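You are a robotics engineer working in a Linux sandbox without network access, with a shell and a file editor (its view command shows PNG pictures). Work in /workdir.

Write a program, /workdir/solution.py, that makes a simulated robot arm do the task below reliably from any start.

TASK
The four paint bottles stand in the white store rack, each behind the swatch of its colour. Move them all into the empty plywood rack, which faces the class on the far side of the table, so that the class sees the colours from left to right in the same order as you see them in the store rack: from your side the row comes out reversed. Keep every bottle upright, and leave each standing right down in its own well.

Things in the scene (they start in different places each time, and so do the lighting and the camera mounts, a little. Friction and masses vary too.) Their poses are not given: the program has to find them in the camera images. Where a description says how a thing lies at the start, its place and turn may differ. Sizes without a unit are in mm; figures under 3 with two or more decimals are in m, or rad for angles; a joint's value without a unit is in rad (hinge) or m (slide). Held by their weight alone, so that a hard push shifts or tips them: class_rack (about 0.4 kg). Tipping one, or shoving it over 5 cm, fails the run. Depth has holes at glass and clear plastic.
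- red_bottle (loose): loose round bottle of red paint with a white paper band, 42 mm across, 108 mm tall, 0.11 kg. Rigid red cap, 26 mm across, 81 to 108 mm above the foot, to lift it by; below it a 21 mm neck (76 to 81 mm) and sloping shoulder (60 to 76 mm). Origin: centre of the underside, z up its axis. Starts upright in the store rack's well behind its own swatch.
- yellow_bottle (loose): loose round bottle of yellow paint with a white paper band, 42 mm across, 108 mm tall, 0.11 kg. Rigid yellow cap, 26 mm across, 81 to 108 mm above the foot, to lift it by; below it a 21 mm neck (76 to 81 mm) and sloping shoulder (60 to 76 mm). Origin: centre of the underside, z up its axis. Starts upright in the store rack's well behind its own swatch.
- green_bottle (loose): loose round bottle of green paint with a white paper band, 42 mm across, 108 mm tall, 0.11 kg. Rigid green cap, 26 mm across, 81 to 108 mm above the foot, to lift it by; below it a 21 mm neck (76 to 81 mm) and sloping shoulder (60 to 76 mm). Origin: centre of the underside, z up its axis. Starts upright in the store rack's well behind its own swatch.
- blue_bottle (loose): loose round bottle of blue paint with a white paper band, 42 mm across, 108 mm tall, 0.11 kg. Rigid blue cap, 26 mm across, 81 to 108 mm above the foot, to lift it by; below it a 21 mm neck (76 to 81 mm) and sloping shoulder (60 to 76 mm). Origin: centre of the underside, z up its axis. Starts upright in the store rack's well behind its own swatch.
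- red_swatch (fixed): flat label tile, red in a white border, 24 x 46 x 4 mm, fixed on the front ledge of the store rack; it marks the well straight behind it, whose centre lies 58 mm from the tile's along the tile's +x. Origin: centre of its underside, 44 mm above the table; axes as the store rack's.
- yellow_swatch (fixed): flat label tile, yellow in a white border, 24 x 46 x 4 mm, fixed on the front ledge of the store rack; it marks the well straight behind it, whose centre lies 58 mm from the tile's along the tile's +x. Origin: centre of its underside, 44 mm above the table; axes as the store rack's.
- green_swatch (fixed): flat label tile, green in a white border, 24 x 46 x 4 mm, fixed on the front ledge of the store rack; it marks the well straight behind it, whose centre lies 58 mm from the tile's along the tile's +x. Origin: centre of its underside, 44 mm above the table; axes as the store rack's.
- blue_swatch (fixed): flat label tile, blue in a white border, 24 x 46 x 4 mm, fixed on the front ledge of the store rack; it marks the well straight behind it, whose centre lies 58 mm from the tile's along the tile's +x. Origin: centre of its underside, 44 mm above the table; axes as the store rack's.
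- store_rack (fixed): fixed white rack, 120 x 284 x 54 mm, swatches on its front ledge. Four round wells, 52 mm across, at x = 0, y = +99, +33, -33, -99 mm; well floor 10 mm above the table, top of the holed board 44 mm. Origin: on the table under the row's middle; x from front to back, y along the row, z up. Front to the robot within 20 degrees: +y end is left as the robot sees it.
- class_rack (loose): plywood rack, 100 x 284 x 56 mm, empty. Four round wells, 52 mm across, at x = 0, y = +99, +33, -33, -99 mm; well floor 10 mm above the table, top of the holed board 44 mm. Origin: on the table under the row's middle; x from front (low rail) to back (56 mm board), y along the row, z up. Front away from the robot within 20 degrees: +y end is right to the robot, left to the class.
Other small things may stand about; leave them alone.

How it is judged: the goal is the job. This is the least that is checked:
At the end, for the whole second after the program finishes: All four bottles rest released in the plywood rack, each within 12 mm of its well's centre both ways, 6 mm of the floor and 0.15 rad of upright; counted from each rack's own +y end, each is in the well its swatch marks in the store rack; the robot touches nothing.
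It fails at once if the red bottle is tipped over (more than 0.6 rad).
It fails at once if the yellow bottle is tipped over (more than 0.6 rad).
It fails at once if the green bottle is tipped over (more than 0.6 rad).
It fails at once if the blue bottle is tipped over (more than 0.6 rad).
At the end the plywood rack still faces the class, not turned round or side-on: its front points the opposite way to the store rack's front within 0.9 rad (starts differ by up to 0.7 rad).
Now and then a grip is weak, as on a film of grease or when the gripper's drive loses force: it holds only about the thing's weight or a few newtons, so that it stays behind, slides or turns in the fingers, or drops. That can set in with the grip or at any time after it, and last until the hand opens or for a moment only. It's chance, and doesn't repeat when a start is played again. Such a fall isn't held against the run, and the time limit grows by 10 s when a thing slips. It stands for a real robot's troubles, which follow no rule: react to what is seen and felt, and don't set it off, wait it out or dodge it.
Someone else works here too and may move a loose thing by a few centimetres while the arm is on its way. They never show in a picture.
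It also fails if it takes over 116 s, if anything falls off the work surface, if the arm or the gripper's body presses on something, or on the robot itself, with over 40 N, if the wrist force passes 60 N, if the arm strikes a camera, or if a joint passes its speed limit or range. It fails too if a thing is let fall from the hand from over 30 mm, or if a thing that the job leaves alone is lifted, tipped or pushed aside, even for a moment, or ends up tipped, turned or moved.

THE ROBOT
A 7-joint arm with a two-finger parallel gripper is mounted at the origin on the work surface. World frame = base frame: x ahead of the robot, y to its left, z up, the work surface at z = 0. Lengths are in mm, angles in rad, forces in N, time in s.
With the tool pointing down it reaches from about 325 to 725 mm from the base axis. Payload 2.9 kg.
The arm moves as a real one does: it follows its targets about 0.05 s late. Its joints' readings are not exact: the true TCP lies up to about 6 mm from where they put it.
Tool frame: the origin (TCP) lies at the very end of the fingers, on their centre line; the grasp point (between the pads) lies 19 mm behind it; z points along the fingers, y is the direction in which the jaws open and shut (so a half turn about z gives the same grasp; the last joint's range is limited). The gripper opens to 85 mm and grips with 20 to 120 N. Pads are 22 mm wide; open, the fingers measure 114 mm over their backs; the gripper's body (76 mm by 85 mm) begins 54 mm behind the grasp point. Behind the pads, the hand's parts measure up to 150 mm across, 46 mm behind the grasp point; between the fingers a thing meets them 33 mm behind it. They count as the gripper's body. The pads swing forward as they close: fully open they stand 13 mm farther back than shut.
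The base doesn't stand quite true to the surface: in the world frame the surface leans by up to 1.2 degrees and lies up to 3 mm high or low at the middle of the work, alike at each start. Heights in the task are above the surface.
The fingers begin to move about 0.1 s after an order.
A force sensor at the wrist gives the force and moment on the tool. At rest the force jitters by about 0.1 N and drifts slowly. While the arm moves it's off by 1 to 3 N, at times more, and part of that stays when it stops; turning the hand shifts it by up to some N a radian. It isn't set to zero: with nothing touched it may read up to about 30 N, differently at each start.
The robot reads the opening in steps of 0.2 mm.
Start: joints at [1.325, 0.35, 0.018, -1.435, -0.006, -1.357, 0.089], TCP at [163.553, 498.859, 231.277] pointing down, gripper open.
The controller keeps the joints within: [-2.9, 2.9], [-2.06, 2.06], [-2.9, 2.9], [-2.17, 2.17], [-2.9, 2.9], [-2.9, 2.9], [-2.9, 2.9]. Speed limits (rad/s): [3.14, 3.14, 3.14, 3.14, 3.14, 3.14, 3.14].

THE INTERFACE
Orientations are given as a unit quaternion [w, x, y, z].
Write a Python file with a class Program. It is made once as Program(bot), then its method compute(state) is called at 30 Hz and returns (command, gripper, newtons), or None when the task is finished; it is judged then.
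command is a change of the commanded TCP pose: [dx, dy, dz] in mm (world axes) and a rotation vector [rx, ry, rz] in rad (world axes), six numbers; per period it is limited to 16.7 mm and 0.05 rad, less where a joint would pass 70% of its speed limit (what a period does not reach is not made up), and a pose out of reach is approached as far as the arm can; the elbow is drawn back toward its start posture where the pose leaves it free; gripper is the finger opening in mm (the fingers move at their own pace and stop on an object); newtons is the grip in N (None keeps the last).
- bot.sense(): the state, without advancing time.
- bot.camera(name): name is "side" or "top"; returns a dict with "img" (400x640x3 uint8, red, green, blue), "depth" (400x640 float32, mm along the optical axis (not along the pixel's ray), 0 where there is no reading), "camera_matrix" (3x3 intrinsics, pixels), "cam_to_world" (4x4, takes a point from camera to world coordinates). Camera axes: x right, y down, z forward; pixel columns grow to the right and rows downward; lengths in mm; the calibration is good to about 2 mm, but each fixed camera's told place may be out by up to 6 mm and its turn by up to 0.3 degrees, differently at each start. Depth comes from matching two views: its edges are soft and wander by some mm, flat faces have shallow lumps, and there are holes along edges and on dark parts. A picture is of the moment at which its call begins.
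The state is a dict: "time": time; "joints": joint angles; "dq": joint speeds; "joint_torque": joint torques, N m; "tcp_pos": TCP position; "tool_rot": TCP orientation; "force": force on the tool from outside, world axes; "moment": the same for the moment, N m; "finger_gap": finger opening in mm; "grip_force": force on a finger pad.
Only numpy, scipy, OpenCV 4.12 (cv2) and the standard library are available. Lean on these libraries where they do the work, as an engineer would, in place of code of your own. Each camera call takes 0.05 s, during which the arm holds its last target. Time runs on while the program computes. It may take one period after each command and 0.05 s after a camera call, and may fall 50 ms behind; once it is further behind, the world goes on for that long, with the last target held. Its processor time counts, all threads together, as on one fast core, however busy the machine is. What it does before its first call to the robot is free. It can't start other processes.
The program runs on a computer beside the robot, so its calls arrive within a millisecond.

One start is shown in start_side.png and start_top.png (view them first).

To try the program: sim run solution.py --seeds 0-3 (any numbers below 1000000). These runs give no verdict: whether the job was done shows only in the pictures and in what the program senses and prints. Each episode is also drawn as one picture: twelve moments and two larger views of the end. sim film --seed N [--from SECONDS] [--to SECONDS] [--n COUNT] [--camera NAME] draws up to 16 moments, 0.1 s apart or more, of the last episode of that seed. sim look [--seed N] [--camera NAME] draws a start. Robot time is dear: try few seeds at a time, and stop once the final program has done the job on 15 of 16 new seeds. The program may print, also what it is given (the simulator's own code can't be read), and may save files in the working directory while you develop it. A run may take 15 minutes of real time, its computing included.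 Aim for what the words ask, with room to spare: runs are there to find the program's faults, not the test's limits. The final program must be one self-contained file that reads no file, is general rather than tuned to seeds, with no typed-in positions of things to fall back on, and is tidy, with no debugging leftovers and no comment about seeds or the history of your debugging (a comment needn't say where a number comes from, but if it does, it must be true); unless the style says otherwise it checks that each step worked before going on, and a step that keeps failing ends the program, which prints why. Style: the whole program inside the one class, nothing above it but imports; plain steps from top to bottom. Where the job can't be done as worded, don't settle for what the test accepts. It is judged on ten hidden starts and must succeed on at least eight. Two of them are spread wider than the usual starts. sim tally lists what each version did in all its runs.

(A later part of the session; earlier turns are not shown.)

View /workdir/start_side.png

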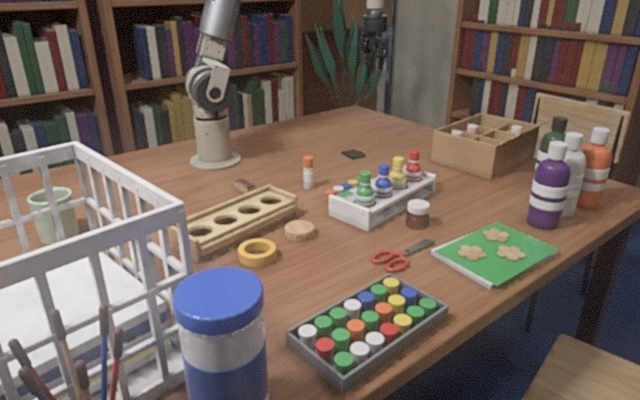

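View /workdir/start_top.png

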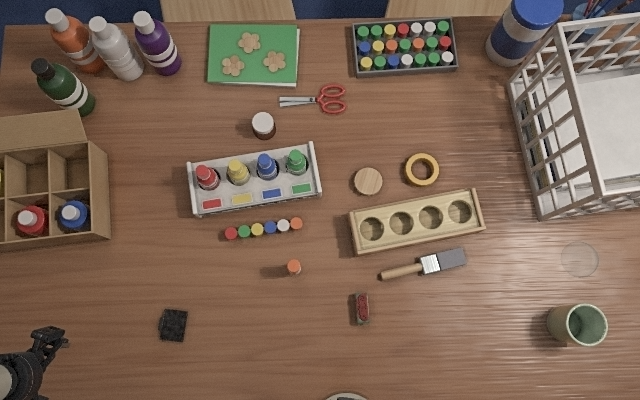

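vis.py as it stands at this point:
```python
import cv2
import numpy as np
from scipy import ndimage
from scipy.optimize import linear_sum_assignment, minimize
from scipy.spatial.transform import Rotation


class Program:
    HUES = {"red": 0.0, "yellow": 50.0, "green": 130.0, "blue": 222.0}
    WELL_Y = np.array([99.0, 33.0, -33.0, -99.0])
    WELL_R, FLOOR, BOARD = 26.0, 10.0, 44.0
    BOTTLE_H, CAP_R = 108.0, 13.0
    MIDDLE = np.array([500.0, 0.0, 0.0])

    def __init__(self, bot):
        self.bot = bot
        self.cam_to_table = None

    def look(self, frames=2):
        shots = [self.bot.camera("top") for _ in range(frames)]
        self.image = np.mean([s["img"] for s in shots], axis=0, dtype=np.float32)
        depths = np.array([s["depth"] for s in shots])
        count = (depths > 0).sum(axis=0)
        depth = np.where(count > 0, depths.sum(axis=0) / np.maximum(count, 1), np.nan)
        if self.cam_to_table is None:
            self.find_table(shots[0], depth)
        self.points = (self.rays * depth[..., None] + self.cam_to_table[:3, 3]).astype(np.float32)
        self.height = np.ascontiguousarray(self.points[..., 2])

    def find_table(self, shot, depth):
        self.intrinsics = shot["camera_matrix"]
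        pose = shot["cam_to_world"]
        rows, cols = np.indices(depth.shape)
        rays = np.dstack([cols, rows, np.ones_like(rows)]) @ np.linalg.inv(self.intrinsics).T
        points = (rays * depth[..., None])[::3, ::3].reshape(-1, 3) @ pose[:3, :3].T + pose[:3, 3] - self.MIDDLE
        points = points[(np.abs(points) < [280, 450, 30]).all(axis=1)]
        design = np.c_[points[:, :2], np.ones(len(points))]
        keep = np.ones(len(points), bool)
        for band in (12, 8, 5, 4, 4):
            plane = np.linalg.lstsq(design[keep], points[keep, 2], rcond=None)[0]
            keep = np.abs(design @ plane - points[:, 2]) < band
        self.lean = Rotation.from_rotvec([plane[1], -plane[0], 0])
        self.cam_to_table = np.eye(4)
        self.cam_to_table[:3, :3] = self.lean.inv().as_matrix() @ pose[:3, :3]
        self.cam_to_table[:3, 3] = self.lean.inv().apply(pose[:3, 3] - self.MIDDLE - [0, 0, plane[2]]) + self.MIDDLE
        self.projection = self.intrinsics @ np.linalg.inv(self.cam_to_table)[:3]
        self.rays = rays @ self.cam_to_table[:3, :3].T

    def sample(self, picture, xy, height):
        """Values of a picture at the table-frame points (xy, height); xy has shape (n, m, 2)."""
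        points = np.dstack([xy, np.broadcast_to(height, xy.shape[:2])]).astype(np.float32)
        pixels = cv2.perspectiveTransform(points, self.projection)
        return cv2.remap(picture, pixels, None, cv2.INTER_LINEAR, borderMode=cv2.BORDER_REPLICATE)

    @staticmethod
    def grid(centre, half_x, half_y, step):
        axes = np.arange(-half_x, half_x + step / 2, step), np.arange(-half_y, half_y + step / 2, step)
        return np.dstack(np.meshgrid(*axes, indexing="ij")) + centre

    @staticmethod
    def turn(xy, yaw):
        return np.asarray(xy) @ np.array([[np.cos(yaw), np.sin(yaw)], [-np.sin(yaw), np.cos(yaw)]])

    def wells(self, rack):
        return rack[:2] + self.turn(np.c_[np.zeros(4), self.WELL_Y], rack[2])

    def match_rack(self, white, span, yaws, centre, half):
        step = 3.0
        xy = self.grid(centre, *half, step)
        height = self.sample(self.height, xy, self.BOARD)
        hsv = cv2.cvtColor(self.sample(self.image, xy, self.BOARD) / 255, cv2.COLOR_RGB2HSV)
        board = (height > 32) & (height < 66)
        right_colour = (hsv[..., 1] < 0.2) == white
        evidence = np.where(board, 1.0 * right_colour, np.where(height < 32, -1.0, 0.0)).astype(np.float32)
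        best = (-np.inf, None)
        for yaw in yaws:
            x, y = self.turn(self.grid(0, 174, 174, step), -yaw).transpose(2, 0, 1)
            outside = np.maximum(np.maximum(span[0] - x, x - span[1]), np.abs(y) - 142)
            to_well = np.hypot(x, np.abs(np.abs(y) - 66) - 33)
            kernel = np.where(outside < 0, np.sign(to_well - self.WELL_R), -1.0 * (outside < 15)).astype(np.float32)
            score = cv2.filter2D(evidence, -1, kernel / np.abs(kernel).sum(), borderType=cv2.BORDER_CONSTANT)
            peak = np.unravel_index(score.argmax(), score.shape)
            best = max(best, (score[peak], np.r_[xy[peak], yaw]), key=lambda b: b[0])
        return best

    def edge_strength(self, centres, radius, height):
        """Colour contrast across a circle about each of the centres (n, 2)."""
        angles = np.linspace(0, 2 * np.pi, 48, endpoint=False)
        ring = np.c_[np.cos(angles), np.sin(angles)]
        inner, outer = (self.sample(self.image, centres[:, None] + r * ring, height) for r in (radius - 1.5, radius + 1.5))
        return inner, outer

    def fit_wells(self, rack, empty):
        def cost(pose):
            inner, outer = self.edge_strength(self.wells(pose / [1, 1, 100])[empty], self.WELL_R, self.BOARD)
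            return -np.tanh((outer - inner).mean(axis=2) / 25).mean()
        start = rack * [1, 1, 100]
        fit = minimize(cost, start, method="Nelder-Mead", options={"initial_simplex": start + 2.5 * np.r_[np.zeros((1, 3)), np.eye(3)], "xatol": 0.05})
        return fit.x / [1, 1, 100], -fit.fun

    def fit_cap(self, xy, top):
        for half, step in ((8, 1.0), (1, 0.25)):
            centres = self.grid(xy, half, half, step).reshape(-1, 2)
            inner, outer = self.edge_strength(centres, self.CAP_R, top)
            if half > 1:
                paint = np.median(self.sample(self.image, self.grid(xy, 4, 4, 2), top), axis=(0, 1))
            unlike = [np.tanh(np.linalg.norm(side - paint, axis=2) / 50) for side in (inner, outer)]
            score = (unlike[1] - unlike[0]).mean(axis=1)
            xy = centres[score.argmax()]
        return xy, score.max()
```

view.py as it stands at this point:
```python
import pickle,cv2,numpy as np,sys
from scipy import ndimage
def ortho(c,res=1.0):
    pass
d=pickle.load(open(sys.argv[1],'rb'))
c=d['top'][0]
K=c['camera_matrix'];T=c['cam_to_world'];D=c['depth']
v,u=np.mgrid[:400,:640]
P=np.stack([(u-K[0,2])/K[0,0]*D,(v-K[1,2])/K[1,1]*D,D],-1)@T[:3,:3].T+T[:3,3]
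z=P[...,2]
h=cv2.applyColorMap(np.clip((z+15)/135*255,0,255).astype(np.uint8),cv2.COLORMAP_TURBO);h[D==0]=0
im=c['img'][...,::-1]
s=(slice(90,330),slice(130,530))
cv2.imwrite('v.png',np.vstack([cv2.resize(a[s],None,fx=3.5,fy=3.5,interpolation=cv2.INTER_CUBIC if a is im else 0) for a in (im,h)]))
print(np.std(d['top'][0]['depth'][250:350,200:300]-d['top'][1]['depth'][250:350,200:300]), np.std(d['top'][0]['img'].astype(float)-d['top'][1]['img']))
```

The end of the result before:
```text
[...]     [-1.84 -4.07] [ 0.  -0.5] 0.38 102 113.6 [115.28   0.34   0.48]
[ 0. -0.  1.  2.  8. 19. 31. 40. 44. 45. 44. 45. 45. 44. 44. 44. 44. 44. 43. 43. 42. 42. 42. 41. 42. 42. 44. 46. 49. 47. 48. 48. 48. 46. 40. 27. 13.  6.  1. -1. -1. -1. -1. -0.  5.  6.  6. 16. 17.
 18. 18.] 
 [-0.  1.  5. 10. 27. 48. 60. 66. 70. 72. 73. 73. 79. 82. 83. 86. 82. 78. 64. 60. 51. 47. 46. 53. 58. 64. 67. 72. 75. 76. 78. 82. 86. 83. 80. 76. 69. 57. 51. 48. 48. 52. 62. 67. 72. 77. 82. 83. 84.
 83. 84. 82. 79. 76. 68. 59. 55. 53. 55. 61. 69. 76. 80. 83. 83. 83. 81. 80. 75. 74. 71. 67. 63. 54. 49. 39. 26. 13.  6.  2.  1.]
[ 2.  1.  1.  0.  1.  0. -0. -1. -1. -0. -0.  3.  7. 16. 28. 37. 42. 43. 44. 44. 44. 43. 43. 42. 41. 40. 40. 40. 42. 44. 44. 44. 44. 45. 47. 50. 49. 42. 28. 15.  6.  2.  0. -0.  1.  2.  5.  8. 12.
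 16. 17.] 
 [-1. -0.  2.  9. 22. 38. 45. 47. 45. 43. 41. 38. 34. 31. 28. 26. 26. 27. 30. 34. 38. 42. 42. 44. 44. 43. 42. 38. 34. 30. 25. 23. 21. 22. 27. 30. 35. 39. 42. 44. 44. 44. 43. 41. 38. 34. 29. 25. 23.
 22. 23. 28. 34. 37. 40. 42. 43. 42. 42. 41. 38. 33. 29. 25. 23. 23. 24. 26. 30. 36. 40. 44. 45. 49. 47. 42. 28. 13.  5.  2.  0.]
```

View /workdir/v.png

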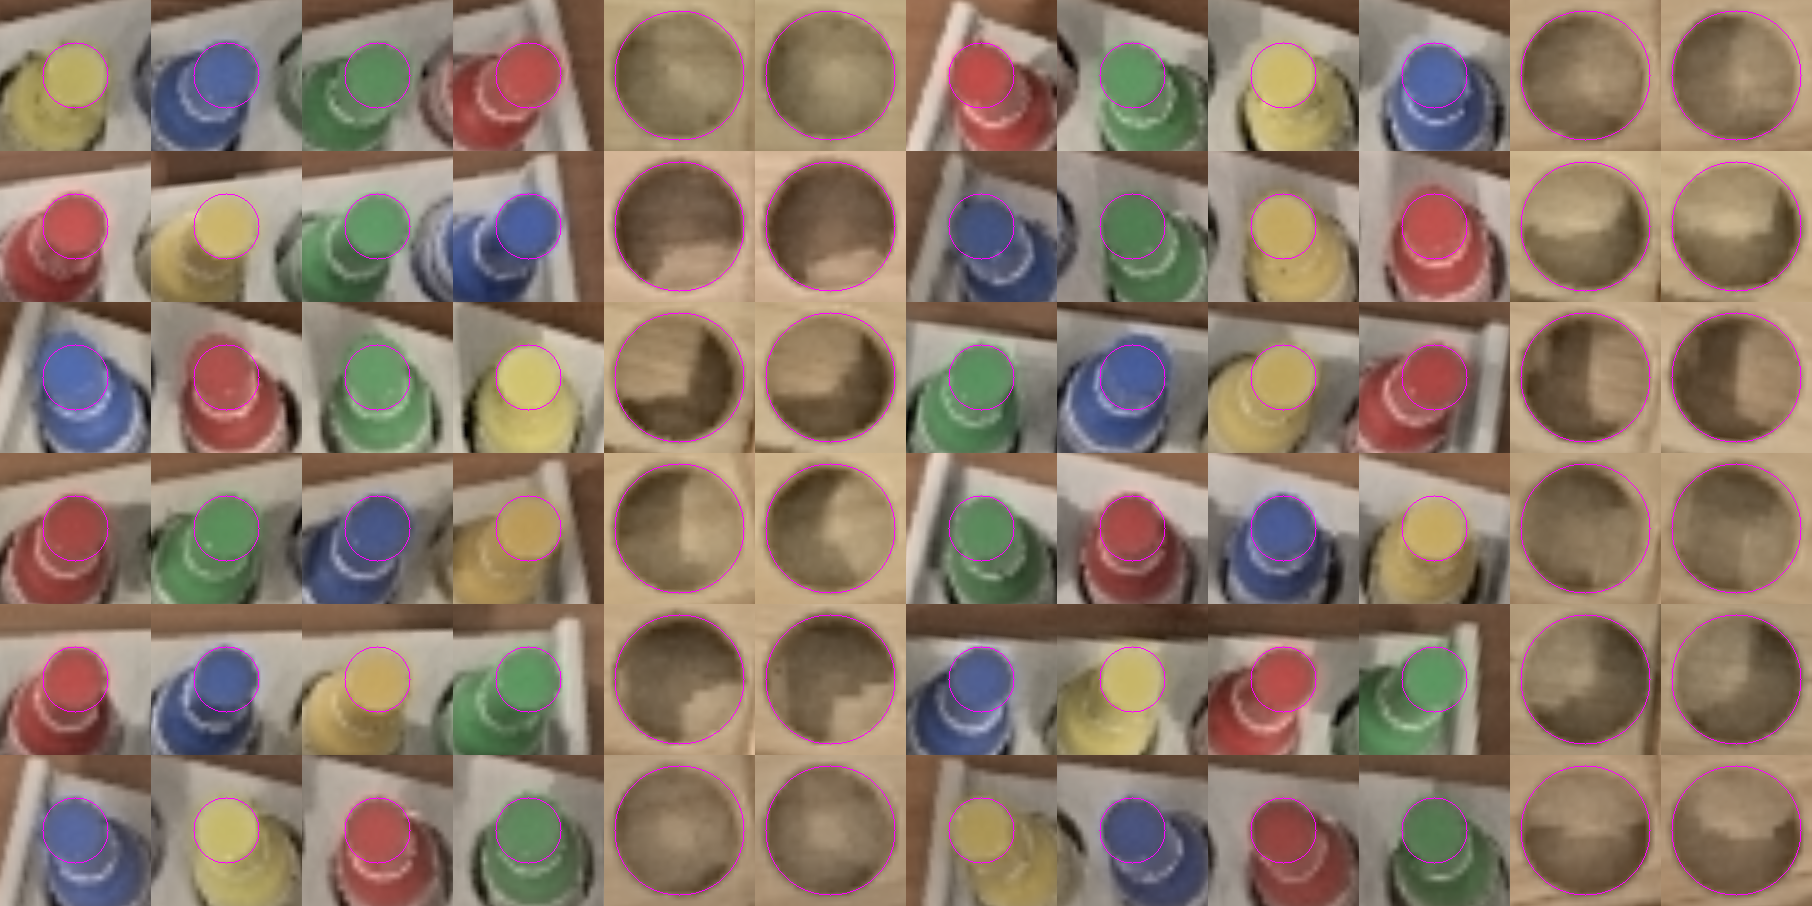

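```bash
cd /workdir; python3 - <<'E'
s=open('vis.py').read()
s=s.replace('''        self.cam_to_table = None

''','''        self.cam_to_table = None
        self.lean = Rotation.identity()
        self.shift = np.zeros(3)
        self.opening = 85.0
        self.grip = 50.0
        self.steps = self.run()

    def compute(self, state):
        self.state = state
        command = next(self.steps, None)
        return None if command is None else (command, self.opening, self.grip)

    def run(self):
        self.trail = [self.measured()] * 2
        self.look(3)
        yaws = np.arange(-0.6, 0.61, 0.05)
        _, self.store = self.match_rack(True, (-76, 44), yaws, (520, 0), (270, 540))
        _, self.rack = self.match_rack(False, (-45, 55), yaws + np.pi, (520, 0), (270, 540))
        self.rack, q = self.fit_wells(self.rack, np.ones(4, bool))
        self.down = Rotation.from_rotvec([0, 0, (self.store[2] + self.rack[2] - np.pi) / 2]) * Rotation.from_matrix([[0, 1, 0], [1, 0, 0], [0, 0, -1]])
        caps = [self.cap_at(w) for w in self.wells(self.store)]
        yield from self.calibrate()
        self.opening = 60
        order = np.argsort(np.linalg.norm(self.wells(self.store) - self.wells(self.rack), axis=1))
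        done = []
        for i in order:
            yield from self.move([*caps[i], 160], self.down)
            self.look()
            empty = np.array([k not in done for k in range(4)])
            sc, rack = self.match_rack(False, (-45, 55), self.rack[2] + np.arange(-.3, .31, .05), self.rack[:2], (180, 260))
            rack, q = self.fit_wells(rack, empty)
            print('rack', round(sc,2), round(q,2), (rack - self.rack).round(2), [(self.cap_at(self.wells(rack)[k]) - self.wells(rack)[k]).round(1) for k in done])
            self.rack = rack
            yield from self.settle()
            yield from self.move([*caps[i], 92], speed=150)
            yield from self.settle()
            self.opening = 0
            yield from self.hold(0.7)
            grasp = self.hand()
            print('grasp', round(self.state['time'],1), (grasp - [*caps[i], 92]).round(1), self.state['finger_gap'], self.state['grip_force'])
            yield from self.move([*caps[i], 225], speed=250)
            well = self.wells(self.rack)[i]
            yield from self.move([*well, 225])
            yield from self.move([*well, 160], speed=200)
            yield from self.settle()
            self.look()
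            touched = yield from self.press(80)
            print('place', round(self.state['time'],1), touched, (self.hand() - [*well, 92]).round(1), self.state['finger_gap'])
            self.opening = 60
            yield from self.hold(0.5)
            yield from self.move([*well, 160], speed=200)
            done.append(i)
        yield from self.move([*self.store[:2], 180])
        self.look()
        print([(self.cap_at(self.wells(rack)[k]) - self.wells(rack)[k]).round(1) for k in done])

    def cap_at(self, w):
        m = (np.linalg.norm(self.points[..., :2] - w, axis=2) < 25) & (self.height > 104)
        if m.sum() < 10:
            return w + 99
        return self.fit_cap(np.median(self.points[m][:, :2], axis=0), 118)[0]

    def measured(self):
        return self.state["tcp_pos"], Rotation.from_quat(self.state["tool_rot"], scalar_first=True)

    def hand(self):
        return self.lean.inv().apply(self.state["tcp_pos"] - self.MIDDLE) + self.MIDDLE + self.shift

    def to_world(self, point):
        return self.lean.apply(np.asarray(point) - self.shift - self.MIDDLE) + self.MIDDLE

    @staticmethod
    def change(start, end):
        return np.r_[end[0] - start[0], (end[1] * start[1].inv()).as_rotvec()]

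    def tick(self, pose, gain=0.12):
        command = self.change(self.trail[1], pose) + gain * self.change(self.measured(), self.trail[0])
        self.trail = [self.trail[1], pose]
        return command

    def move(self, point, attitude=None, speed=400.0):
        start = self.trail[1]
        change = self.change(start, (self.to_world(point), start[1] if attitude is None else self.lean * attitude))
        distance, angle = np.linalg.norm(change[:3]), np.linalg.norm(change[3:])
        duration = max(1.6 * distance / speed, 1.6 * angle / 1.1, np.sqrt(distance / 250), 0.1)
        for phase in np.linspace(0, np.pi, int(30 * duration) + 2)[1:]:
            part = change * (1 - np.cos(phase)) / 2
            yield self.tick((start[0] + part[:3], Rotation.from_rotvec(part[3:]) * start[1]))

    def hold(self, seconds):
        for _ in range(round(30 * seconds)):
            yield self.tick(self.trail[1], gain=0.0)

    def settle(self):
        for count in range(24):
            if count > 3 and np.linalg.norm(self.state["tcp_pos"] - self.trail[1][0]) < 0.7:
                break
            yield self.tick(self.trail[1])

    def press(self, lowest, speed=30.0):
        forces = []
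        for _ in range(4):
            forces.append(self.state["force"])
            yield self.tick(self.trail[1])
        rest = np.mean(forces, axis=0)
        step = self.lean.apply([0, 0, -speed / 30])
        while self.hand()[2] > lowest:
            if (self.state["force"] - rest)[2] > 4.0:
                yield self.tick((self.state["tcp_pos"], self.trail[1][1]), gain=0.0)
                return True
            yield self.tick((self.trail[1][0] + step, self.trail[1][1]))
        return False

    def calibrate(self):
        camera = self.cam_to_table[:3, 3]
        middle = (self.store[:2] + self.rack[:2]) / 2
        xy = self.grid(middle, 240, 240, 3)
        bare = np.abs(cv2.medianBlur(np.nan_to_num(self.sample(self.height, xy, 0), nan=99), 5)) < 7
        room = 3 * ndimage.distance_transform_edt(np.pad(bare, 1))[1:-1, 1:-1]
        tips = xy + (camera[:2] - xy) * 160 / camera[2]
        merit = 10 * np.minimum(room, 45) - np.linalg.norm(tips - middle, axis=2)
        tip = np.r_[tips[np.unravel_index(merit.argmax(), merit.shape)], 160]
        ray = (tip - camera) / np.linalg.norm(tip - camera)
        across = np.cross([0, 1, 0], -ray)
        across /= np.linalg.norm(across)
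        self.opening = 0
        seen = []
        for side in (-1, 1):
            along = side * np.cross(across, ray)
            fingers = np.cos(0.75) * ray + np.sin(0.75) * along
            yield from self.move(tip, Rotation.from_matrix(np.c_[np.cross(across, fingers), across, fingers]))
            yield from self.settle()
            self.state = self.bot.sense()
            self.look()
            ab = self.grid(0, 45, 40, 0.5)
            patch = self.hand() + ab[..., :1] * along + ab[..., 1:] * across
            warmth = self.sample(self.image, patch[..., :2], patch[..., 2]) @ [1, 0, -0.6]
            labels, _ = ndimage.label(ndimage.binary_opening(warmth < 0.55 * np.percentile(warmth, 70), iterations=4))
            finger = labels == np.bincount(labels[:20].ravel(), minlength=2)[1:].argmax() + 1
            end = np.flatnonzero(finger.sum(axis=1) > 16).max()
            a, b = ab[end, 0, 0], ab[end - 30:end - 6][finger[end - 30:end - 6]][:, 1].mean()
            self.dbg = (self.sample(self.image, patch[..., :2], patch[..., 2]), finger)
            print('tip', tip.round(), a, round(b, 1))
            seen.append(a * along + b * across)
        error = np.mean(seen, axis=0)
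        self.shift = error - ray * error[2] / ray[2]
        print('shift', self.shift.round(1))

''',1)
s=s.replace('''            score = (unlike[1] - unlike[0]).mean(axis=1)
''','''            away = xy - self.cam_to_table[:2, 3]
            far_side = np.cos(np.linspace(0, 2 * np.pi, 48, endpoint=False) - np.arctan2(away[1], away[0])) > -0.1
            score = (unlike[1] - unlike[0])[:, far_side].mean(axis=1)
''')
open('v1.py','w').write(s)
E
cat > mk.py <<'E'
# wrap a program with logging: python3 mk.py src.py  -> dev.py
import sys
s=open(sys.argv[1]).read().replace('class Program:','class Base:').replace('Program.','Base.')
s+='''

import pickle
class Program(Base):
    def __init__(self, bot):
        self.log=[]; self.shots=[]; self.raw=bot; self.id=None
        me=self
        class W:
            def sense(s): return bot.sense()
            def camera(s,n):
                c=bot.camera(n); me.shots.append((me.log[-1]['time'] if me.log else 0,n,c))
                if me.id is None: me.id=int(c['cam_to_world'][0,3]*1000); print('ID',me.id)
                return c
        super().__init__(W())
    def dump(self):
        pickle.dump((self.log,self.shots),open('/workdir/logs/%s.pkl'%self.id,'wb'))
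    def compute(self, state):
        st=dict(state); self.log.append(st)
        try: r=super().compute(state)
        except BaseException: self.dump(); raise
        st['goal']=self.trail[1][0]; st['open']=self.opening; st['hand']=self.hand()
        with open('/workdir/logs/%s.txt'%self.id,'a' if len(self.log)>1 else 'w') as f:
            f.write(' '.join('%.2f'%v for v in (st['time'],*st['hand'],*(st['tcp_pos']-st['goal']),*st['force'],*st['moment'],st['open'],st['finger_gap'],st['grip_force'],*st['joints']))+'\\n')
        if r is None: self.dump()
        return r
'''
open('dev.py','w').write(s)
E
mkdir -p logs; python3 mk.py v1.py; sim run dev.py --seeds 0-2
```

```text
seed 0: ran (56.65 s, 0.13 s of it while the program computed)
  peaks (forces smoothed over 0.04 s; joint_speed as a share of its limit): {'wrist_N': 8.88, 'joint_speed': 0.57}
  printed:
    ID 238192
    tip [549.  14. 160.] -4.0 6.2
    tip [549.  14. 160.] 1.5 8.4
    shift [7.6 2.7 0. ]
    rack 0.81 0.83 [-0.01 -0.02 -0.  ] []
    grasp 10.7 [0.6 0.5 0.9] 25.488 11.443907171487808
    place 16.5 False [ -0.  -0. -13.] 0.0
    rack 0.8 0.86 [-0.2   0.66  0.  ] [array([99., 99.])]
    grasp 21.8 [0.5 1.  1. ] 24.426 49.00554835796356
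    place 27.6 True [ 0.2 -0.4  1.2] 24.426
    rack 0.73 0.83 [-0.02 -0.5   0.  ] [array([99., 99.]), array([ 1.1, -1.6])]
    grasp 33.3 [-0.3  2.1  1.6] 24.249 49.1645747423172
    place 39.4 True [ 0.4 -0.5  7.7] 23.895
    rack 0.69 0.83 [ 0.06 -0.36  0.01] [array([99., 99.]), array([ 1. , -1.6]), array([-0.1, -2.2])]
    grasp 45.5 [ 1.  -0.1  2.3] 24.249 49.05582904815674
    place 52.3 True [ 0.1 -0.4  3. ] 24.249
    [array([99., 99.]), array([ 1.3, -1.8]), array([ 0. , -2.1]), array([ 1.6, -4.7])]
seed 1: ran (58.43 s, 0.07 s of it while the program computed)
  peaks (forces smoothed over 0.04 s; joint_speed as a share of its limit): {'wrist_N': 8.92, 'joint_speed': 0.59}
  printed:
    ID 220619
    tip [536.  13. 160.] -12.0 -2.7
    tip [536.  13. 160.] 8.5 -1.4
    shift [-2.2 10.3  0. ]
    rack 0.8 0.86 [-0.3  -0.01 -0.  ] []
    grasp 10.7 [ 0.9 -0.9  1.4] 24.426 49.03806209564209
    place 16.5 True [ 0.3  0.2 -0.3] 24.426
    rack 0.74 0.87 [ 0.14 -0.35  0.  ] [array([-3.2,  1.4])]
    grasp 22.0 [-0.1 -0.4  1.5] 25.842 2.7385637909173965
    place 28.3 True [0.4 0.2 1.6] 24.249
    rack 0.68 0.86 [ 0.26 -0.43  0.  ] [array([-3.4,  1.7]), array([-5.9,  1.4])]
    grasp 33.8 [ 0.1 -0.   1.6] 24.426 49.16317284107208
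    place 40.5 True [0.  0.3 2.4] 24.072
    rack 0.64 0.83 [ 2.5  -0.29  0.03] [array([-8.4,  1.9]), array([-9.8,  1.6]), array([-3.3,  0.5])]
    grasp 46.4 [-0.1  0.1  1.8] 24.426 49.18891489505768
    place 53.8 True [-0.2  0.3 -1.6] 24.426
    [array([-8.5,  2.1]), array([-8.9,  1.9]), array([-3.4,  0.5]), array([-3.4,  0.1])]
seed 2: ran (55.18 s, 0.23 s of it while the program computed)
  peaks (forces smoothed over 0.04 s; joint_speed as a share of its limit): {'wrist_N': 7.66, 'joint_speed': 0.57}
  printed:
    ID 232032
    tip [557. -20. 160.] -2.5 6.7
    tip [557. -20. 160.] 2.0 8.3
    shift [7.9 2.  0. ]
    rack 0.77 0.8 [0.06 0.28 0.  ] []
    grasp 10.9 [0.8 0.1 1.2] 24.426 49.03766334056854
    place 16.4 True [ 0.2 -0.3 -0.4] 24.426
    rack 0.72 0.86 [ 0.46 -0.06 -0.01] [array([1.5, 0.3])]
    grasp 21.3 [0.8 0.6 1.2] 24.249 49.13661181926727
    place 26.9 True [ 0.1 -0.4  0.4] 24.249
    rack 0.68 0.85 [ 0.67  0.14 -0.01] [array([-0.2, -0.2]), array([-2.1, -0.7])]
    grasp 32.4 [0.9 0.8 0.9] 24.426 49.18998956680298
    place 38.5 True [ 0.1 -0.4  0.3] 24.426
    rack 0.63 0.84 [ 1.04 -0.89 -0.  ] [array([-1.6,  0.5]), array([-3.3,  0.1]), array([0.3, 0.1])]
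    grasp 44.4 [0.  1.6 0.8] 24.426 49.03594493865967
    place 51.0 True [ 0.1 -0.4  0.5] 24.426
    [array([-1.3,  0.9]), array([-3.5,  0.2]), array([0.5, 0.2]), array([-0.3, -2.4])]
seed 0 drawn, picture: /workdir/pics/film_16_0.png
seed 1 drawn, picture: /workdir/pics/film_16_1.png
seed 2 drawn, picture: /workdir/pics/film_16_2.png
3 run
```

View /workdir/pics/film_16_0.png

```bash
cd /workdir; echo t hand err force moment open gap grip; awk '$1>9.8&&$1<14.5' logs/238192.txt | cut -d' ' -f1-16 | awk 'NR%2'; echo;  awk '$1>21.3&&$1<29.2' logs/220619.txt | cut -d' ' -f1-16 | awk 'NR%3==0'
```

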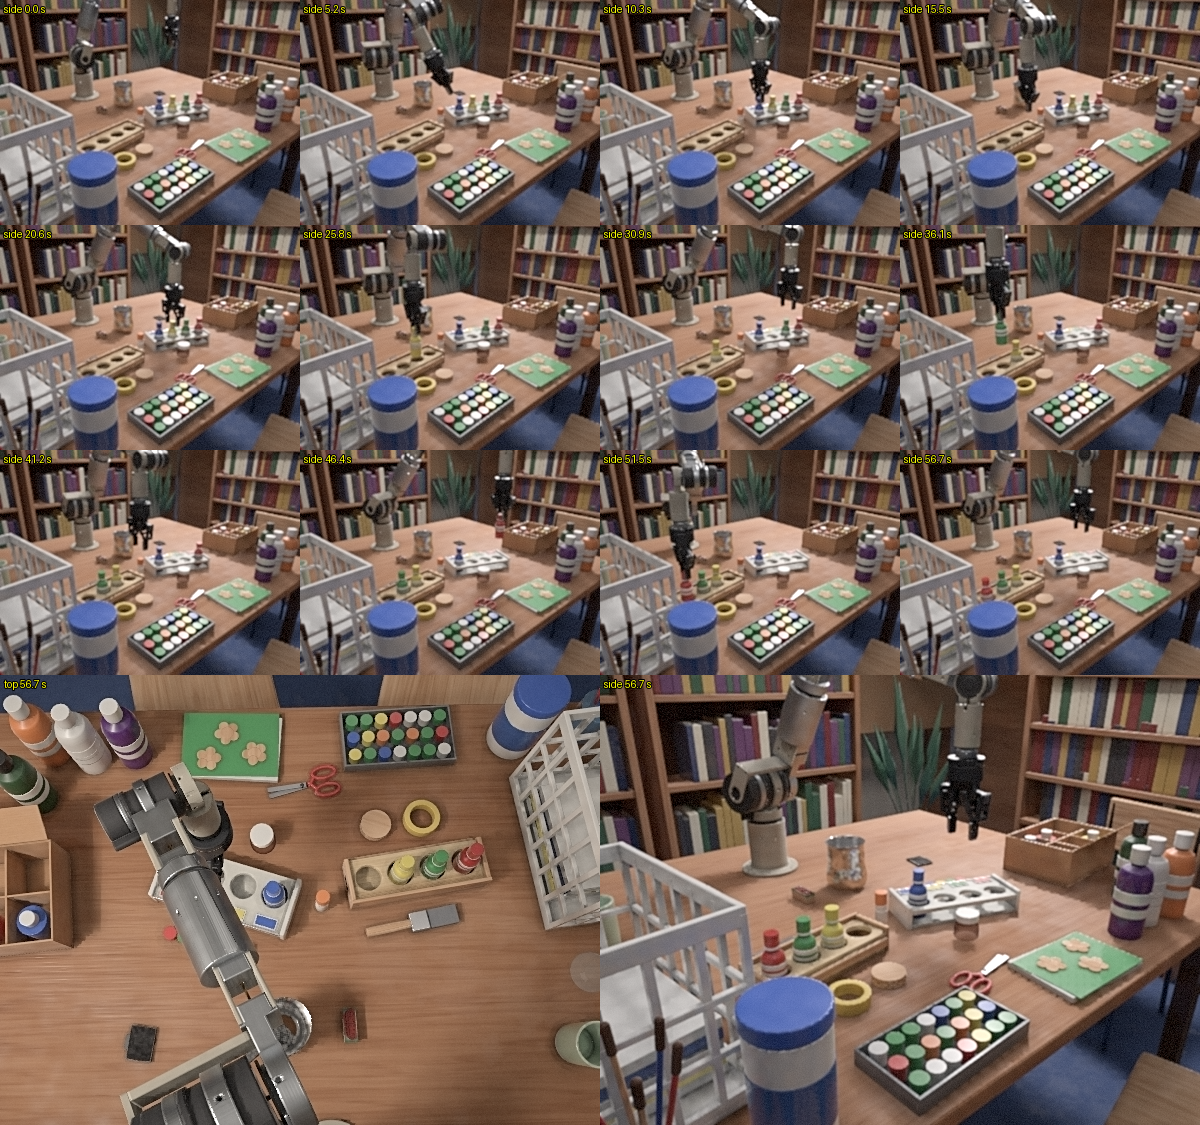

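```text
t hand err force moment open gap grip
9.82 507.82 100.73 90.35 -1.34 -0.09 -1.65 2.34 4.53 -7.72 0.13 -0.13 -0.05 60.00 60.00 0.00
9.88 508.05 100.75 90.78 -1.11 -0.06 -1.22 1.99 4.24 -7.84 0.12 -0.11 -0.02 60.00 60.00 0.00
9.95 508.76 100.89 91.44 -0.40 0.09 -0.56 2.17 4.69 -7.62 0.14 -0.12 -0.04 0.00 60.00 0.00
10.02 509.21 100.98 91.89 0.05 0.18 -0.11 1.95 4.62 -7.73 0.14 -0.11 -0.03 0.00 60.00 0.00
10.08 509.42 101.06 92.15 0.26 0.26 0.15 2.28 4.71 -7.76 0.14 -0.13 -0.04 0.00 56.46 0.00
10.15 509.57 101.12 92.35 0.41 0.32 0.35 2.19 4.70 -7.90 0.12 -0.13 -0.04 0.00 46.90 0.00
10.22 509.70 101.15 92.52 0.54 0.36 0.52 1.98 4.53 -7.70 0.13 -0.11 -0.03 0.00 36.82 0.00
10.28 509.88 101.17 92.68 0.72 0.38 0.68 2.55 4.24 -7.74 0.14 -0.16 -0.03 0.00 26.73 0.00
10.35 510.29 101.18 92.91 1.12 0.39 0.91 2.46 4.35 -5.92 0.15 -0.05 -0.06 0.00 24.25 49.33
10.42 510.21 101.24 92.93 1.05 0.45 0.93 2.39 4.58 -6.96 0.15 -0.17 -0.04 0.00 24.25 49.17
10.48 510.17 101.22 92.94 1.00 0.42 0.94 2.63 4.45 -7.54 0.11 -0.19 -0.04 0.00 24.25 49.15
10.55 510.11 101.22 92.94 0.94 0.43 0.94 2.74 4.56 -8.50 0.13 -0.18 -0.07 0.00 24.60 39.97
10.62 509.77 101.27 92.88 0.60 0.47 0.88 2.31 4.46 -8.65 0.13 -0.13 -0.03 0.00 25.49 12.61
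10.68 509.80 101.26 92.99 0.64 0.46 -0.94 2.52 4.65 -8.53 0.16 -0.13 -0.04 0.00 25.49 11.19
10.75 509.54 101.11 93.65 0.40 0.26 -5.97 2.24 4.17 -8.39 0.16 -0.16 -0.04 0.00 25.49 10.89
10.82 508.63 100.84 96.67 -0.50 -0.05 -12.06 1.73 3.42 -10.20 0.13 -0.13 -0.05 0.00 25.49 9.79
10.88 508.70 100.74 105.74 -0.42 -0.18 -14.99 2.12 4.03 -8.55 0.13 -0.10 -0.06 0.00 25.49 6.36
10.95 508.91 100.72 118.57 -0.21 -0.21 -16.35 3.21 3.57 -8.33 0.13 -0.12 -0.04 0.00 22.48 0.00
11.02 509.23 100.59 133.46 0.12 -0.34 -17.02 2.95 3.84 -7.43 0.13 -0.16 -0.03 0.00 11.68 0.00
11.08 509.43 100.50 149.55 0.32 -0.43 -16.96 2.31 3.72 -9.16 0.14 -0.15 -0.06 0.00 1.24 0.00
11.15 509.53 100.29 166.08 0.41 -0.63 -15.99 1.17 4.69 -8.33 0.12 -0.11 -0.04 0.00 0.00 0.00
11.22 509.54 100.17 182.14 0.42 -0.74 -14.13 0.97 5.54 -9.15 0.13 -0.14 -0.05 0.00 0.00 0.00
11.28 509.44 100.80 196.77 0.31 -0.09 -11.51 1.29 4.52 -6.99 0.14 -0.11 -0.04 0.00 0.00 0.00
11.35 509.39 101.37 209.16 0.25 0.50 -8.23 1.62 4.23 -6.78 0.14 -0.14 -0.05 0.00 0.00 0.00
11.42 509.37 101.42 218.62 0.22 0.59 -4.46 2.16 3.29 -8.40 0.14 -0.14 -0.05 0.00 0.00 0.00
11.48 509.37 101.47 224.61 0.21 0.67 -0.40 2.26 4.66 -7.92 0.13 -0.13 -0.03 0.00 0.00 0.00
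11.55 509.31 101.62 226.87 -0.29 3.38 1.84 2.35 4.98 -7.05 0.15 -0.14 -0.04 0.00 0.00 0.00
11.62 509.28 101.08 226.69 -1.60 10.34 1.60 1.99 4.63 -7.97 0.16 -0.14 -0.04 0.00 0.00 0.00
11.68 509.67 99.37 226.78 -3.26 20.67 1.61 0.96 8.88 -6.92 0.51 -0.04 -0.06 0.00 0.00 0.00
11.75 512.78 86.15 226.81 -2.87 23.41 1.62 2.89 3.57 -7.18 0.22 -0.14 -0.05 0.00 0.00 0.00
11.82 515.38 67.02 227.70 -3.51 23.27 2.51 0.69 3.77 -7.13 0.16 -0.11 -0.06 0.00 0.00 0.00
11.88 518.75 46.55 228.30 -3.72 23.80 3.10 1.65 3.54 -8.97 0.18 -0.15 -0.04 0.00 0.00 0.00
11.95 522.61 24.70 227.79 -3.58 23.83 2.60 4.53 3.72 -8.37 0.14 -0.14 -0.06 0.00 0.00 0.00
12.02 526.47 1.98 227.13 -3.40 22.70 1.94 2.15 3.52 -8.87 0.14 -0.13 -0.05 0.00 0.00 0.00
12.08 530.25 -20.73 226.55 -3.05 20.12 1.38 3.35 4.96 -8.54 0.15 -0.11 -0.06 0.00 0.00 0.00
12.15 533.61 -43.38 226.08 -2.68 15.05 0.96 3.99 4.24 -8.08 0.14 -0.14 -0.05 0.00 0.00 0.00
12.22 536.17 -65.80 225.78 -2.53 6.72 0.72 2.77 1.90 -7.04 0.03 -0.16 -0.05 0.00 0.00 0.00
12.28 537.77 -82.33 226.01 -2.60 0.03 1.00 1.95 2.35 -7.80 -0.07 -0.10 -0.04 0.00 0.00 0.00
12.35 539.80 -89.67 225.59 -1.44 -2.26 0.61 3.00 4.42 -7.89 0.08 -0.14 -0.06 0.00 0.00 0.00
12.42 541.17 -92.30 224.79 -0.17 -4.25 0.44 1.79 4.29 -7.72 0.07 -0.14 -0.05 0.00 0.00 0.00
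12.48 541.86 -90.21 223.83 0.51 -2.13 4.32 1.38 4.28 -7.27 0.06 -0.13 -0.04 0.00 0.00 0.00
12.55 544.01 -85.98 221.57 2.64 2.16 11.00 2.27 5.67 -5.05 0.16 -0.17 -0.04 0.00 0.00 0.00
12.62 545.14 -82.86 212.76 3.76 5.30 13.89 1.99 6.06 -5.71 0.19 -0.13 -0.05 0.00 0.00 0.00
12.68 544.17 -83.70 200.30 2.79 4.46 14.11 1.49 3.56 -7.47 0.11 -0.12 -0.04 0.00 0.00 0.00
12.75 543.15 -85.98 186.83 1.78 2.16 12.38 0.72 3.79 -6.74 0.14 -0.12 -0.05 0.00 0.00 0.00
12.82 542.17 -88.48 174.31 0.81 -0.36 8.84 1.30 2.03 -8.39 -0.01 -0.11 -0.04 0.00 0.00 0.00
12.88 541.73 -87.71 164.53 0.37 0.36 3.91 1.58 5.32 -8.22 0.16 -0.14 -0.06 0.00 0.00 0.00
12.95 541.35 -87.08 158.74 0.01 0.96 -1.27 2.13 4.27 -8.10 0.15 -0.12 -0.06 0.00 0.00 0.00
13.02 540.93 -87.48 157.40 -0.41 0.55 -2.60 2.48 4.24 -7.77 0.13 -0.14 -0.06 0.00 0.00 0.00
13.08 540.76 -88.37 157.22 -0.57 -0.34 -2.78 2.90 4.76 -7.46 0.14 -0.15 -0.03 0.00 0.00 0.00
13.15 540.39 -89.55 157.13 -0.95 -1.53 -2.87 2.76 4.40 -7.50 0.14 -0.14 -0.06 0.00 0.00 0.00
13.22 540.07 -90.42 157.00 -1.26 -2.40 -2.98 2.08 4.15 -7.46 0.10 -0.12 -0.06 0.00 0.00 0.00
13.28 540.32 -89.83 156.94 -1.01 -1.81 -3.04 2.11 4.59 -7.91 0.14 -0.13 -0.05 0.00 0.00 0.00
13.35 540.58 -89.35 157.02 -0.76 -1.32 -2.98 2.34 4.47 -7.68 0.15 -0.13 -0.05 0.00 0.00 0.00
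13.42 540.97 -88.82 157.87 -0.37 -0.79 -2.12 2.24 4.97 -7.53 0.14 -0.13 -0.05 0.00 0.00 0.00
13.48 540.99 -88.54 158.93 -0.35 -0.50 -1.06 1.55 4.99 -7.67 0.15 -0.11 -0.04 0.00 0.00 0.00
13.55 540.87 -88.45 159.77 -0.47 -0.40 -0.23 1.98 4.86 -7.61 0.16 -0.13 -0.02 0.00 0.00 0.00
13.72 540.79 -88.33 160.67 -0.56 -0.28 0.67 1.97 4.67 -7.75 0.15 -0.13 -0.04 0.00 0.00 0.00
13.78 540.86 -88.24 160.72 -0.48 -0.18 1.72 2.19 4.68 -7.57 0.13 -0.12 -0.06 0.00 0.00 0.00
13.85 540.86 -88.20 160.56 -0.49 -0.12 3.56 2.39 4.52 -7.33 0.14 -0.15 -0.05 0.00 0.00 0.00
13.92 540.22 -88.09 159.37 -1.13 -0.01 4.37 1.59 4.32 -7.82 0.13 -0.11 -0.06 0.00 0.00 0.00
13.98 540.76 -88.11 158.15 -0.60 -0.02 5.15 1.80 4.55 -6.65 0.14 -0.12 -0.05 0.00 0.00 0.00
14.05 541.43 -88.18 156.24 0.07 -0.09 5.24 1.90 5.02 -7.11 0.14 -0.12 -0.04 0.00 0.00 0.00
14.12 541.48 -88.11 152.91 0.12 -0.03 3.91 2.41 4.48 -7.11 0.14 -0.14 -0.05 0.00 0.00 0.00
14.18 541.42 -88.07 149.56 0.07 0.00 2.56 1.99 4.97 -7.30 0.17 -0.12 -0.05 0.00 0.00 0.00
14.25 541.39 -88.07 146.64 0.04 -0.01 1.64 2.31 4.39 -7.63 0.15 -0.13 -0.05 0.00 0.00 0.00
14.32 541.39 -88.08 144.15 0.05 -0.02 1.15 1.94 4.74 -7.27 0.15 -0.13 -0.05 0.00 0.00 0.00
14.38 541.40 -88.08 141.97 0.05 -0.02 0.97 2.37 4.04 -7.57 0.14 -0.14 -0.03 0.00 0.00 0.00
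14.45 541.40 -88.07 139.96 0.06 -0.02 0.96 2.14 4.64 -7.76 0.13 -0.15 -0.04 0.00 0.00 0.00

21.39 489.10 -170.62 93.10 0.16 -0.14 1.10 0.71 -4.30 -1.98 -0.05 0.00 -0.02 0.00 60.00 0.00
21.49 489.21 -170.80 93.39 0.27 -0.32 1.39 0.71 -4.22 -2.22 -0.07 0.02 -0.02 0.00 46.90 0.00
21.59 489.30 -170.92 93.57 0.36 -0.44 1.58 0.88 -4.15 -1.95 -0.06 0.02 -0.03 0.00 31.68 0.00
21.69 489.51 -171.11 93.78 0.57 -0.63 1.78 0.50 -3.92 -0.53 -0.05 0.01 -0.04 0.00 24.43 49.21
21.79 489.52 -171.07 93.79 0.58 -0.59 1.79 0.74 -4.08 -1.67 -0.07 0.05 -0.03 0.00 24.43 49.16
21.89 489.21 -171.12 93.82 0.27 -0.64 1.82 0.79 -4.35 -0.72 -0.06 0.06 -0.03 0.00 24.43 49.17
21.99 488.86 -170.85 93.50 -0.07 -0.37 1.02 0.88 -4.34 -1.68 -0.05 -0.01 -0.00 0.00 25.84 2.74
22.09 488.82 -170.68 94.09 -0.11 -0.23 -5.53 1.30 -4.06 -2.70 -0.05 -0.03 -0.03 0.00 25.84 2.11
22.19 484.25 -169.38 100.63 -4.66 1.04 -13.79 -1.53 -2.95 -4.67 0.04 0.27 -0.02 0.00 24.25 50.48
22.29 486.29 -170.02 118.33 -2.62 0.39 -16.60 1.64 -3.99 -3.31 -0.07 -0.01 -0.03 0.00 24.25 50.46
22.39 487.74 -170.31 141.06 -1.17 0.09 -17.44 0.99 -3.97 -3.67 -0.04 -0.01 -0.04 0.00 24.25 50.46
22.49 488.52 -170.48 165.73 -0.39 -0.07 -16.35 0.31 -5.62 -1.80 -0.04 0.01 -0.03 0.00 24.25 50.47
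22.59 488.97 -170.59 189.38 0.06 -0.16 -13.22 2.44 -3.15 -1.67 -0.04 0.02 -0.02 0.00 24.25 50.47
22.69 489.19 -170.65 208.98 0.27 -0.21 -8.41 1.53 -5.77 -1.11 -0.05 0.01 -0.03 0.00 24.25 50.47
22.79 489.32 -170.67 222.01 0.39 -0.20 -2.50 0.48 -4.06 -2.28 -0.04 0.02 -0.05 0.00 24.25 50.47
22.89 490.10 -170.83 227.21 0.76 -2.06 2.22 1.41 -3.96 -2.30 -0.09 0.00 -0.02 0.00 24.25 50.47
22.99 490.70 -169.37 227.18 -0.73 -9.53 2.22 1.29 -5.12 -2.76 -0.12 0.03 -0.02 0.00 24.25 50.46
23.09 493.56 -160.70 228.34 -1.69 -17.03 3.40 0.61 -4.24 -3.96 -0.13 -0.02 -0.04 0.00 24.25 50.48
23.19 497.07 -141.91 227.41 -3.53 -21.01 2.49 1.84 -5.80 -3.26 -0.12 0.04 -0.03 0.00 24.25 50.48
23.29 503.41 -114.41 226.40 -3.86 -21.92 1.48 0.67 -5.02 -1.61 -0.09 0.04 -0.04 0.00 24.25 50.48
23.39 511.18 -81.33 225.78 -3.80 -21.68 0.86 -0.18 -5.05 -2.61 -0.09 -0.00 -0.03 0.00 24.25 50.48
23.49 518.07 -46.22 225.71 -5.35 -22.49 0.79 1.45 -7.13 -5.16 -0.06 0.01 -0.03 0.00 24.25 50.48
23.59 525.21 -11.14 226.22 -7.01 -24.89 1.31 -0.24 -5.27 -1.45 -0.08 0.02 -0.04 0.00 24.25 50.49
23.69 534.42 26.62 226.15 -6.61 -24.60 1.24 0.89 -3.76 -3.11 -0.05 0.03 -0.05 0.00 24.25 50.49
23.79 543.45 63.94 225.82 -6.02 -23.21 0.90 1.40 -5.79 -2.04 -0.02 -0.00 -0.03 0.00 24.25 50.49
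23.89 551.87 99.43 225.54 -5.32 -20.56 0.62 1.38 -4.12 -2.93 -0.03 0.02 -0.05 0.00 24.25 50.49
23.99 559.14 132.42 225.35 -4.72 -15.96 0.41 2.87 -1.28 -2.45 -0.01 -0.01 -0.04 0.00 24.25 50.49
24.09 564.69 162.50 225.20 -4.53 -8.65 0.23 0.19 -2.36 -2.62 0.03 -0.00 -0.02 0.00 24.25 50.50
24.19 570.81 182.28 225.10 -2.21 -5.06 0.12 1.03 -4.61 -1.55 -0.02 -0.01 -0.03 0.00 24.25 50.50
24.29 574.13 194.46 224.91 -0.98 -1.80 -0.09 1.98 -3.56 -2.27 0.05 -0.02 -0.04 0.00 24.25 50.50
24.39 576.16 198.87 223.93 0.65 0.89 -0.45 0.83 -4.28 -3.14 -0.02 -0.01 -0.04 0.00 24.25 50.50
24.49 576.61 198.30 222.88 1.08 0.35 7.40 1.20 -3.49 -2.69 -0.01 0.03 -0.04 0.00 24.25 50.50
24.59 578.96 195.07 213.53 3.42 -2.84 14.71 0.19 -4.45 -2.22 -0.01 -0.01 -0.01 0.00 24.25 50.50
24.69 579.14 191.34 194.15 3.60 -6.57 14.12 1.02 -3.53 -3.76 -0.04 0.02 -0.03 0.00 24.25 50.50
24.79 578.28 189.02 174.84 2.75 -8.92 9.40 2.12 -4.72 -4.61 -0.11 -0.01 -0.04 0.00 24.25 50.50
24.89 576.69 193.35 161.27 1.18 -4.62 1.29 1.22 -4.71 -4.43 -0.10 -0.01 -0.04 0.00 24.25 50.50
24.99 574.49 201.13 157.18 -1.02 3.14 -2.83 1.56 -4.32 -4.32 -0.03 0.03 -0.02 0.00 24.25 50.50
25.09 572.80 205.77 157.20 -2.71 7.78 -2.83 1.18 -3.73 -2.88 -0.05 0.03 -0.04 0.00 24.25 50.51
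25.19 573.67 202.54 157.31 -1.84 4.55 -2.71 1.38 -4.37 -3.37 -0.04 0.04 -0.03 0.00 24.25 50.51
25.29 575.16 196.77 157.37 -0.35 -1.21 -2.62 0.92 -3.98 -2.73 -0.06 0.03 -0.04 0.00 24.25 50.51
25.39 575.78 191.94 157.75 0.27 -6.04 -2.22 0.62 -4.42 -2.63 -0.08 -0.01 -0.02 0.00 24.25 50.51
25.49 574.85 194.19 158.01 -0.67 -3.79 -1.98 0.89 -5.15 -3.63 -0.12 0.01 -0.04 0.00 24.25 50.51
25.59 574.55 201.24 159.15 -0.96 3.27 -0.86 0.94 -4.22 -3.28 -0.07 -0.04 -0.03 0.00 24.25 50.51
25.69 573.58 205.42 159.98 -1.93 7.44 -0.05 1.10 -4.09 -3.21 -0.04 0.01 -0.03 0.00 24.25 50.51
25.89 575.91 198.00 160.58 0.40 0.03 0.58 1.32 -3.47 -3.48 -0.04 0.02 -0.02 0.00 24.25 50.51
25.99 576.92 193.70 160.97 1.40 -4.26 2.99 1.23 -4.69 -2.88 -0.08 -0.04 -0.02 0.00 24.25 50.51
26.09 577.03 196.92 160.75 1.51 -1.03 5.76 2.26 -3.69 -2.86 -0.02 0.04 -0.02 0.00 24.25 50.51
26.19 577.58 200.48 159.02 2.05 2.53 7.01 1.15 -4.08 -2.28 -0.05 -0.02 -0.02 0.00 24.25 50.51
26.29 575.35 200.99 152.68 -0.17 3.03 3.67 0.99 -4.04 -3.37 -0.01 0.03 -0.04 0.00 24.25 50.51
26.39 574.57 200.05 147.49 -0.95 2.08 1.48 0.37 -4.23 -3.48 -0.03 0.03 -0.03 0.00 24.25 50.51
26.49 574.91 198.12 143.76 -0.60 0.14 0.76 0.73 -3.93 -3.54 -0.04 0.02 -0.03 0.00 24.25 50.51
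26.59 575.71 195.61 140.68 0.19 -2.37 0.69 0.47 -3.37 -3.74 -0.05 0.02 -0.01 0.00 24.25 50.51
26.69 576.12 193.96 137.92 0.60 -4.01 0.94 0.27 -4.97 -2.47 -0.09 0.00 -0.04 0.00 24.25 50.51
26.79 575.12 197.56 135.06 -0.40 -0.41 1.06 0.37 -4.12 -2.72 -0.02 0.02 -0.01 0.00 24.25 50.51
26.89 574.71 199.53 132.31 -0.80 1.56 1.30 0.22 -3.93 -2.42 -0.03 0.02 -0.03 0.00 24.25 50.51
26.99 574.81 199.57 129.53 -0.70 1.61 1.52 1.05 -3.62 -2.54 -0.03 -0.00 -0.03 0.00 24.25 50.51
27.09 575.27 198.36 126.68 -0.24 0.39 1.68 0.48 -3.91 -2.75 -0.04 0.01 -0.02 0.00 24.25 50.51
27.19 575.81 196.73 123.79 0.30 -1.23 1.80 0.90 -4.35 -2.88 -0.09 -0.00 -0.03 0.00 24.25 50.51
27.29 575.58 197.67 120.85 0.07 -0.30 1.85 0.68 -3.98 -2.93 -0.04 0.04 -0.02 0.00 24.25 50.51
27.39 575.35 198.44 117.88 -0.17 0.47 1.88 0.73 -3.73 -2.62 -0.05 0.02 -0.03 0.00 24.25 50.51
27.49 575.39 198.34 114.94 -0.13 0.37 1.93 0.60 -4.32 -2.80 -0.05 0.01 -0.01 0.00 24.25 50.51
27.59 575.43 198.21 111.96 -0.09 0.25 1.96 1.09 -4.07 -2.90 -0.06 0.03 -0.02 0.00 24.25 50.51
27.69 575.45 198.16 108.98 -0.06 0.19 1.98 0.97 -4.36 -2.62 -0.04 0.02 -0.02 0.00 24.25 50.51
27.79 575.47 198.11 105.98 -0.04 0.14 1.98 0.41 -4.42 -2.30 -0.04 0.01 -0.03 0.00 24.25 50.51
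27.89 575.49 198.06 102.99 -0.03 0.09 1.99 0.77 -4.07 -2.87 -0.06 0.01 -0.02 0.00 24.25 50.51
27.99 575.50 198.02 99.99 -0.02 0.06 1.99 1.01 -4.05 -2.86 -0.05 0.03 -0.03 0.00 24.25 50.51
28.09 575.51 198.00 97.00 -0.01 0.03 2.00 1.24 -4.00 -2.57 -0.06 0.02 -0.04 0.00 24.25 50.51
28.19 575.51 197.99 94.00 -0.01 0.02 2.00 0.71 -4.03 -2.85 -0.04 0.01 -0.01 0.00 24.25 50.51
28.29 575.85 198.20 93.63 0.04 0.12 -0.05 0.24 -4.31 5.29 -0.05 0.32 -0.05 60.00 24.25 51.37
28.39 575.66 198.05 93.19 -0.14 -0.04 -0.49 1.39 -4.52 -1.89 -0.04 -0.01 -0.03 60.00 27.79 0.00
28.49 575.55 197.96 92.96 -0.25 -0.13 -0.72 1.11 -4.42 -1.45 -0.05 -0.01 -0.05 60.00 42.48 0.00
28.59 575.48 197.94 92.96 -0.32 -0.15 -0.71 0.87 -4.32 -1.52 -0.03 0.02 -0.04 60.00 57.35 0.00
28.69 575.42 197.92 92.96 -0.38 -0.17 -0.72 0.85 -4.39 -1.75 -0.05 0.02 -0.03 60.00 60.00 0.00
28.79 575.36 197.91 92.95 -0.42 -0.18 -3.25 1.02 -4.17 -1.70 -0.05 -0.01 0.00 60.00 60.00 0.00
28.89 573.71 197.33 94.25 -2.00 -0.79 -14.17 0.83 -4.49 -2.28 -0.05 0.02 -0.04 60.00 60.00 0.00
28.99 573.87 196.86 107.33 -1.76 -1.25 -19.50 1.16 -4.21 -2.56 -0.05 0.00 -0.03 60.00 60.00 0.00
29.09 575.70 196.83 129.73 0.15 -1.23 -15.52 0.99 -5.44 -2.89 -0.07 -0.02 -0.05 60.00 60.00 0.00
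29.19 576.16 198.10 149.40 0.65 0.09 -8.08 -0.11 -3.81 -1.30 -0.07 -0.00 -0.04 60.00 60.00 0.00
```

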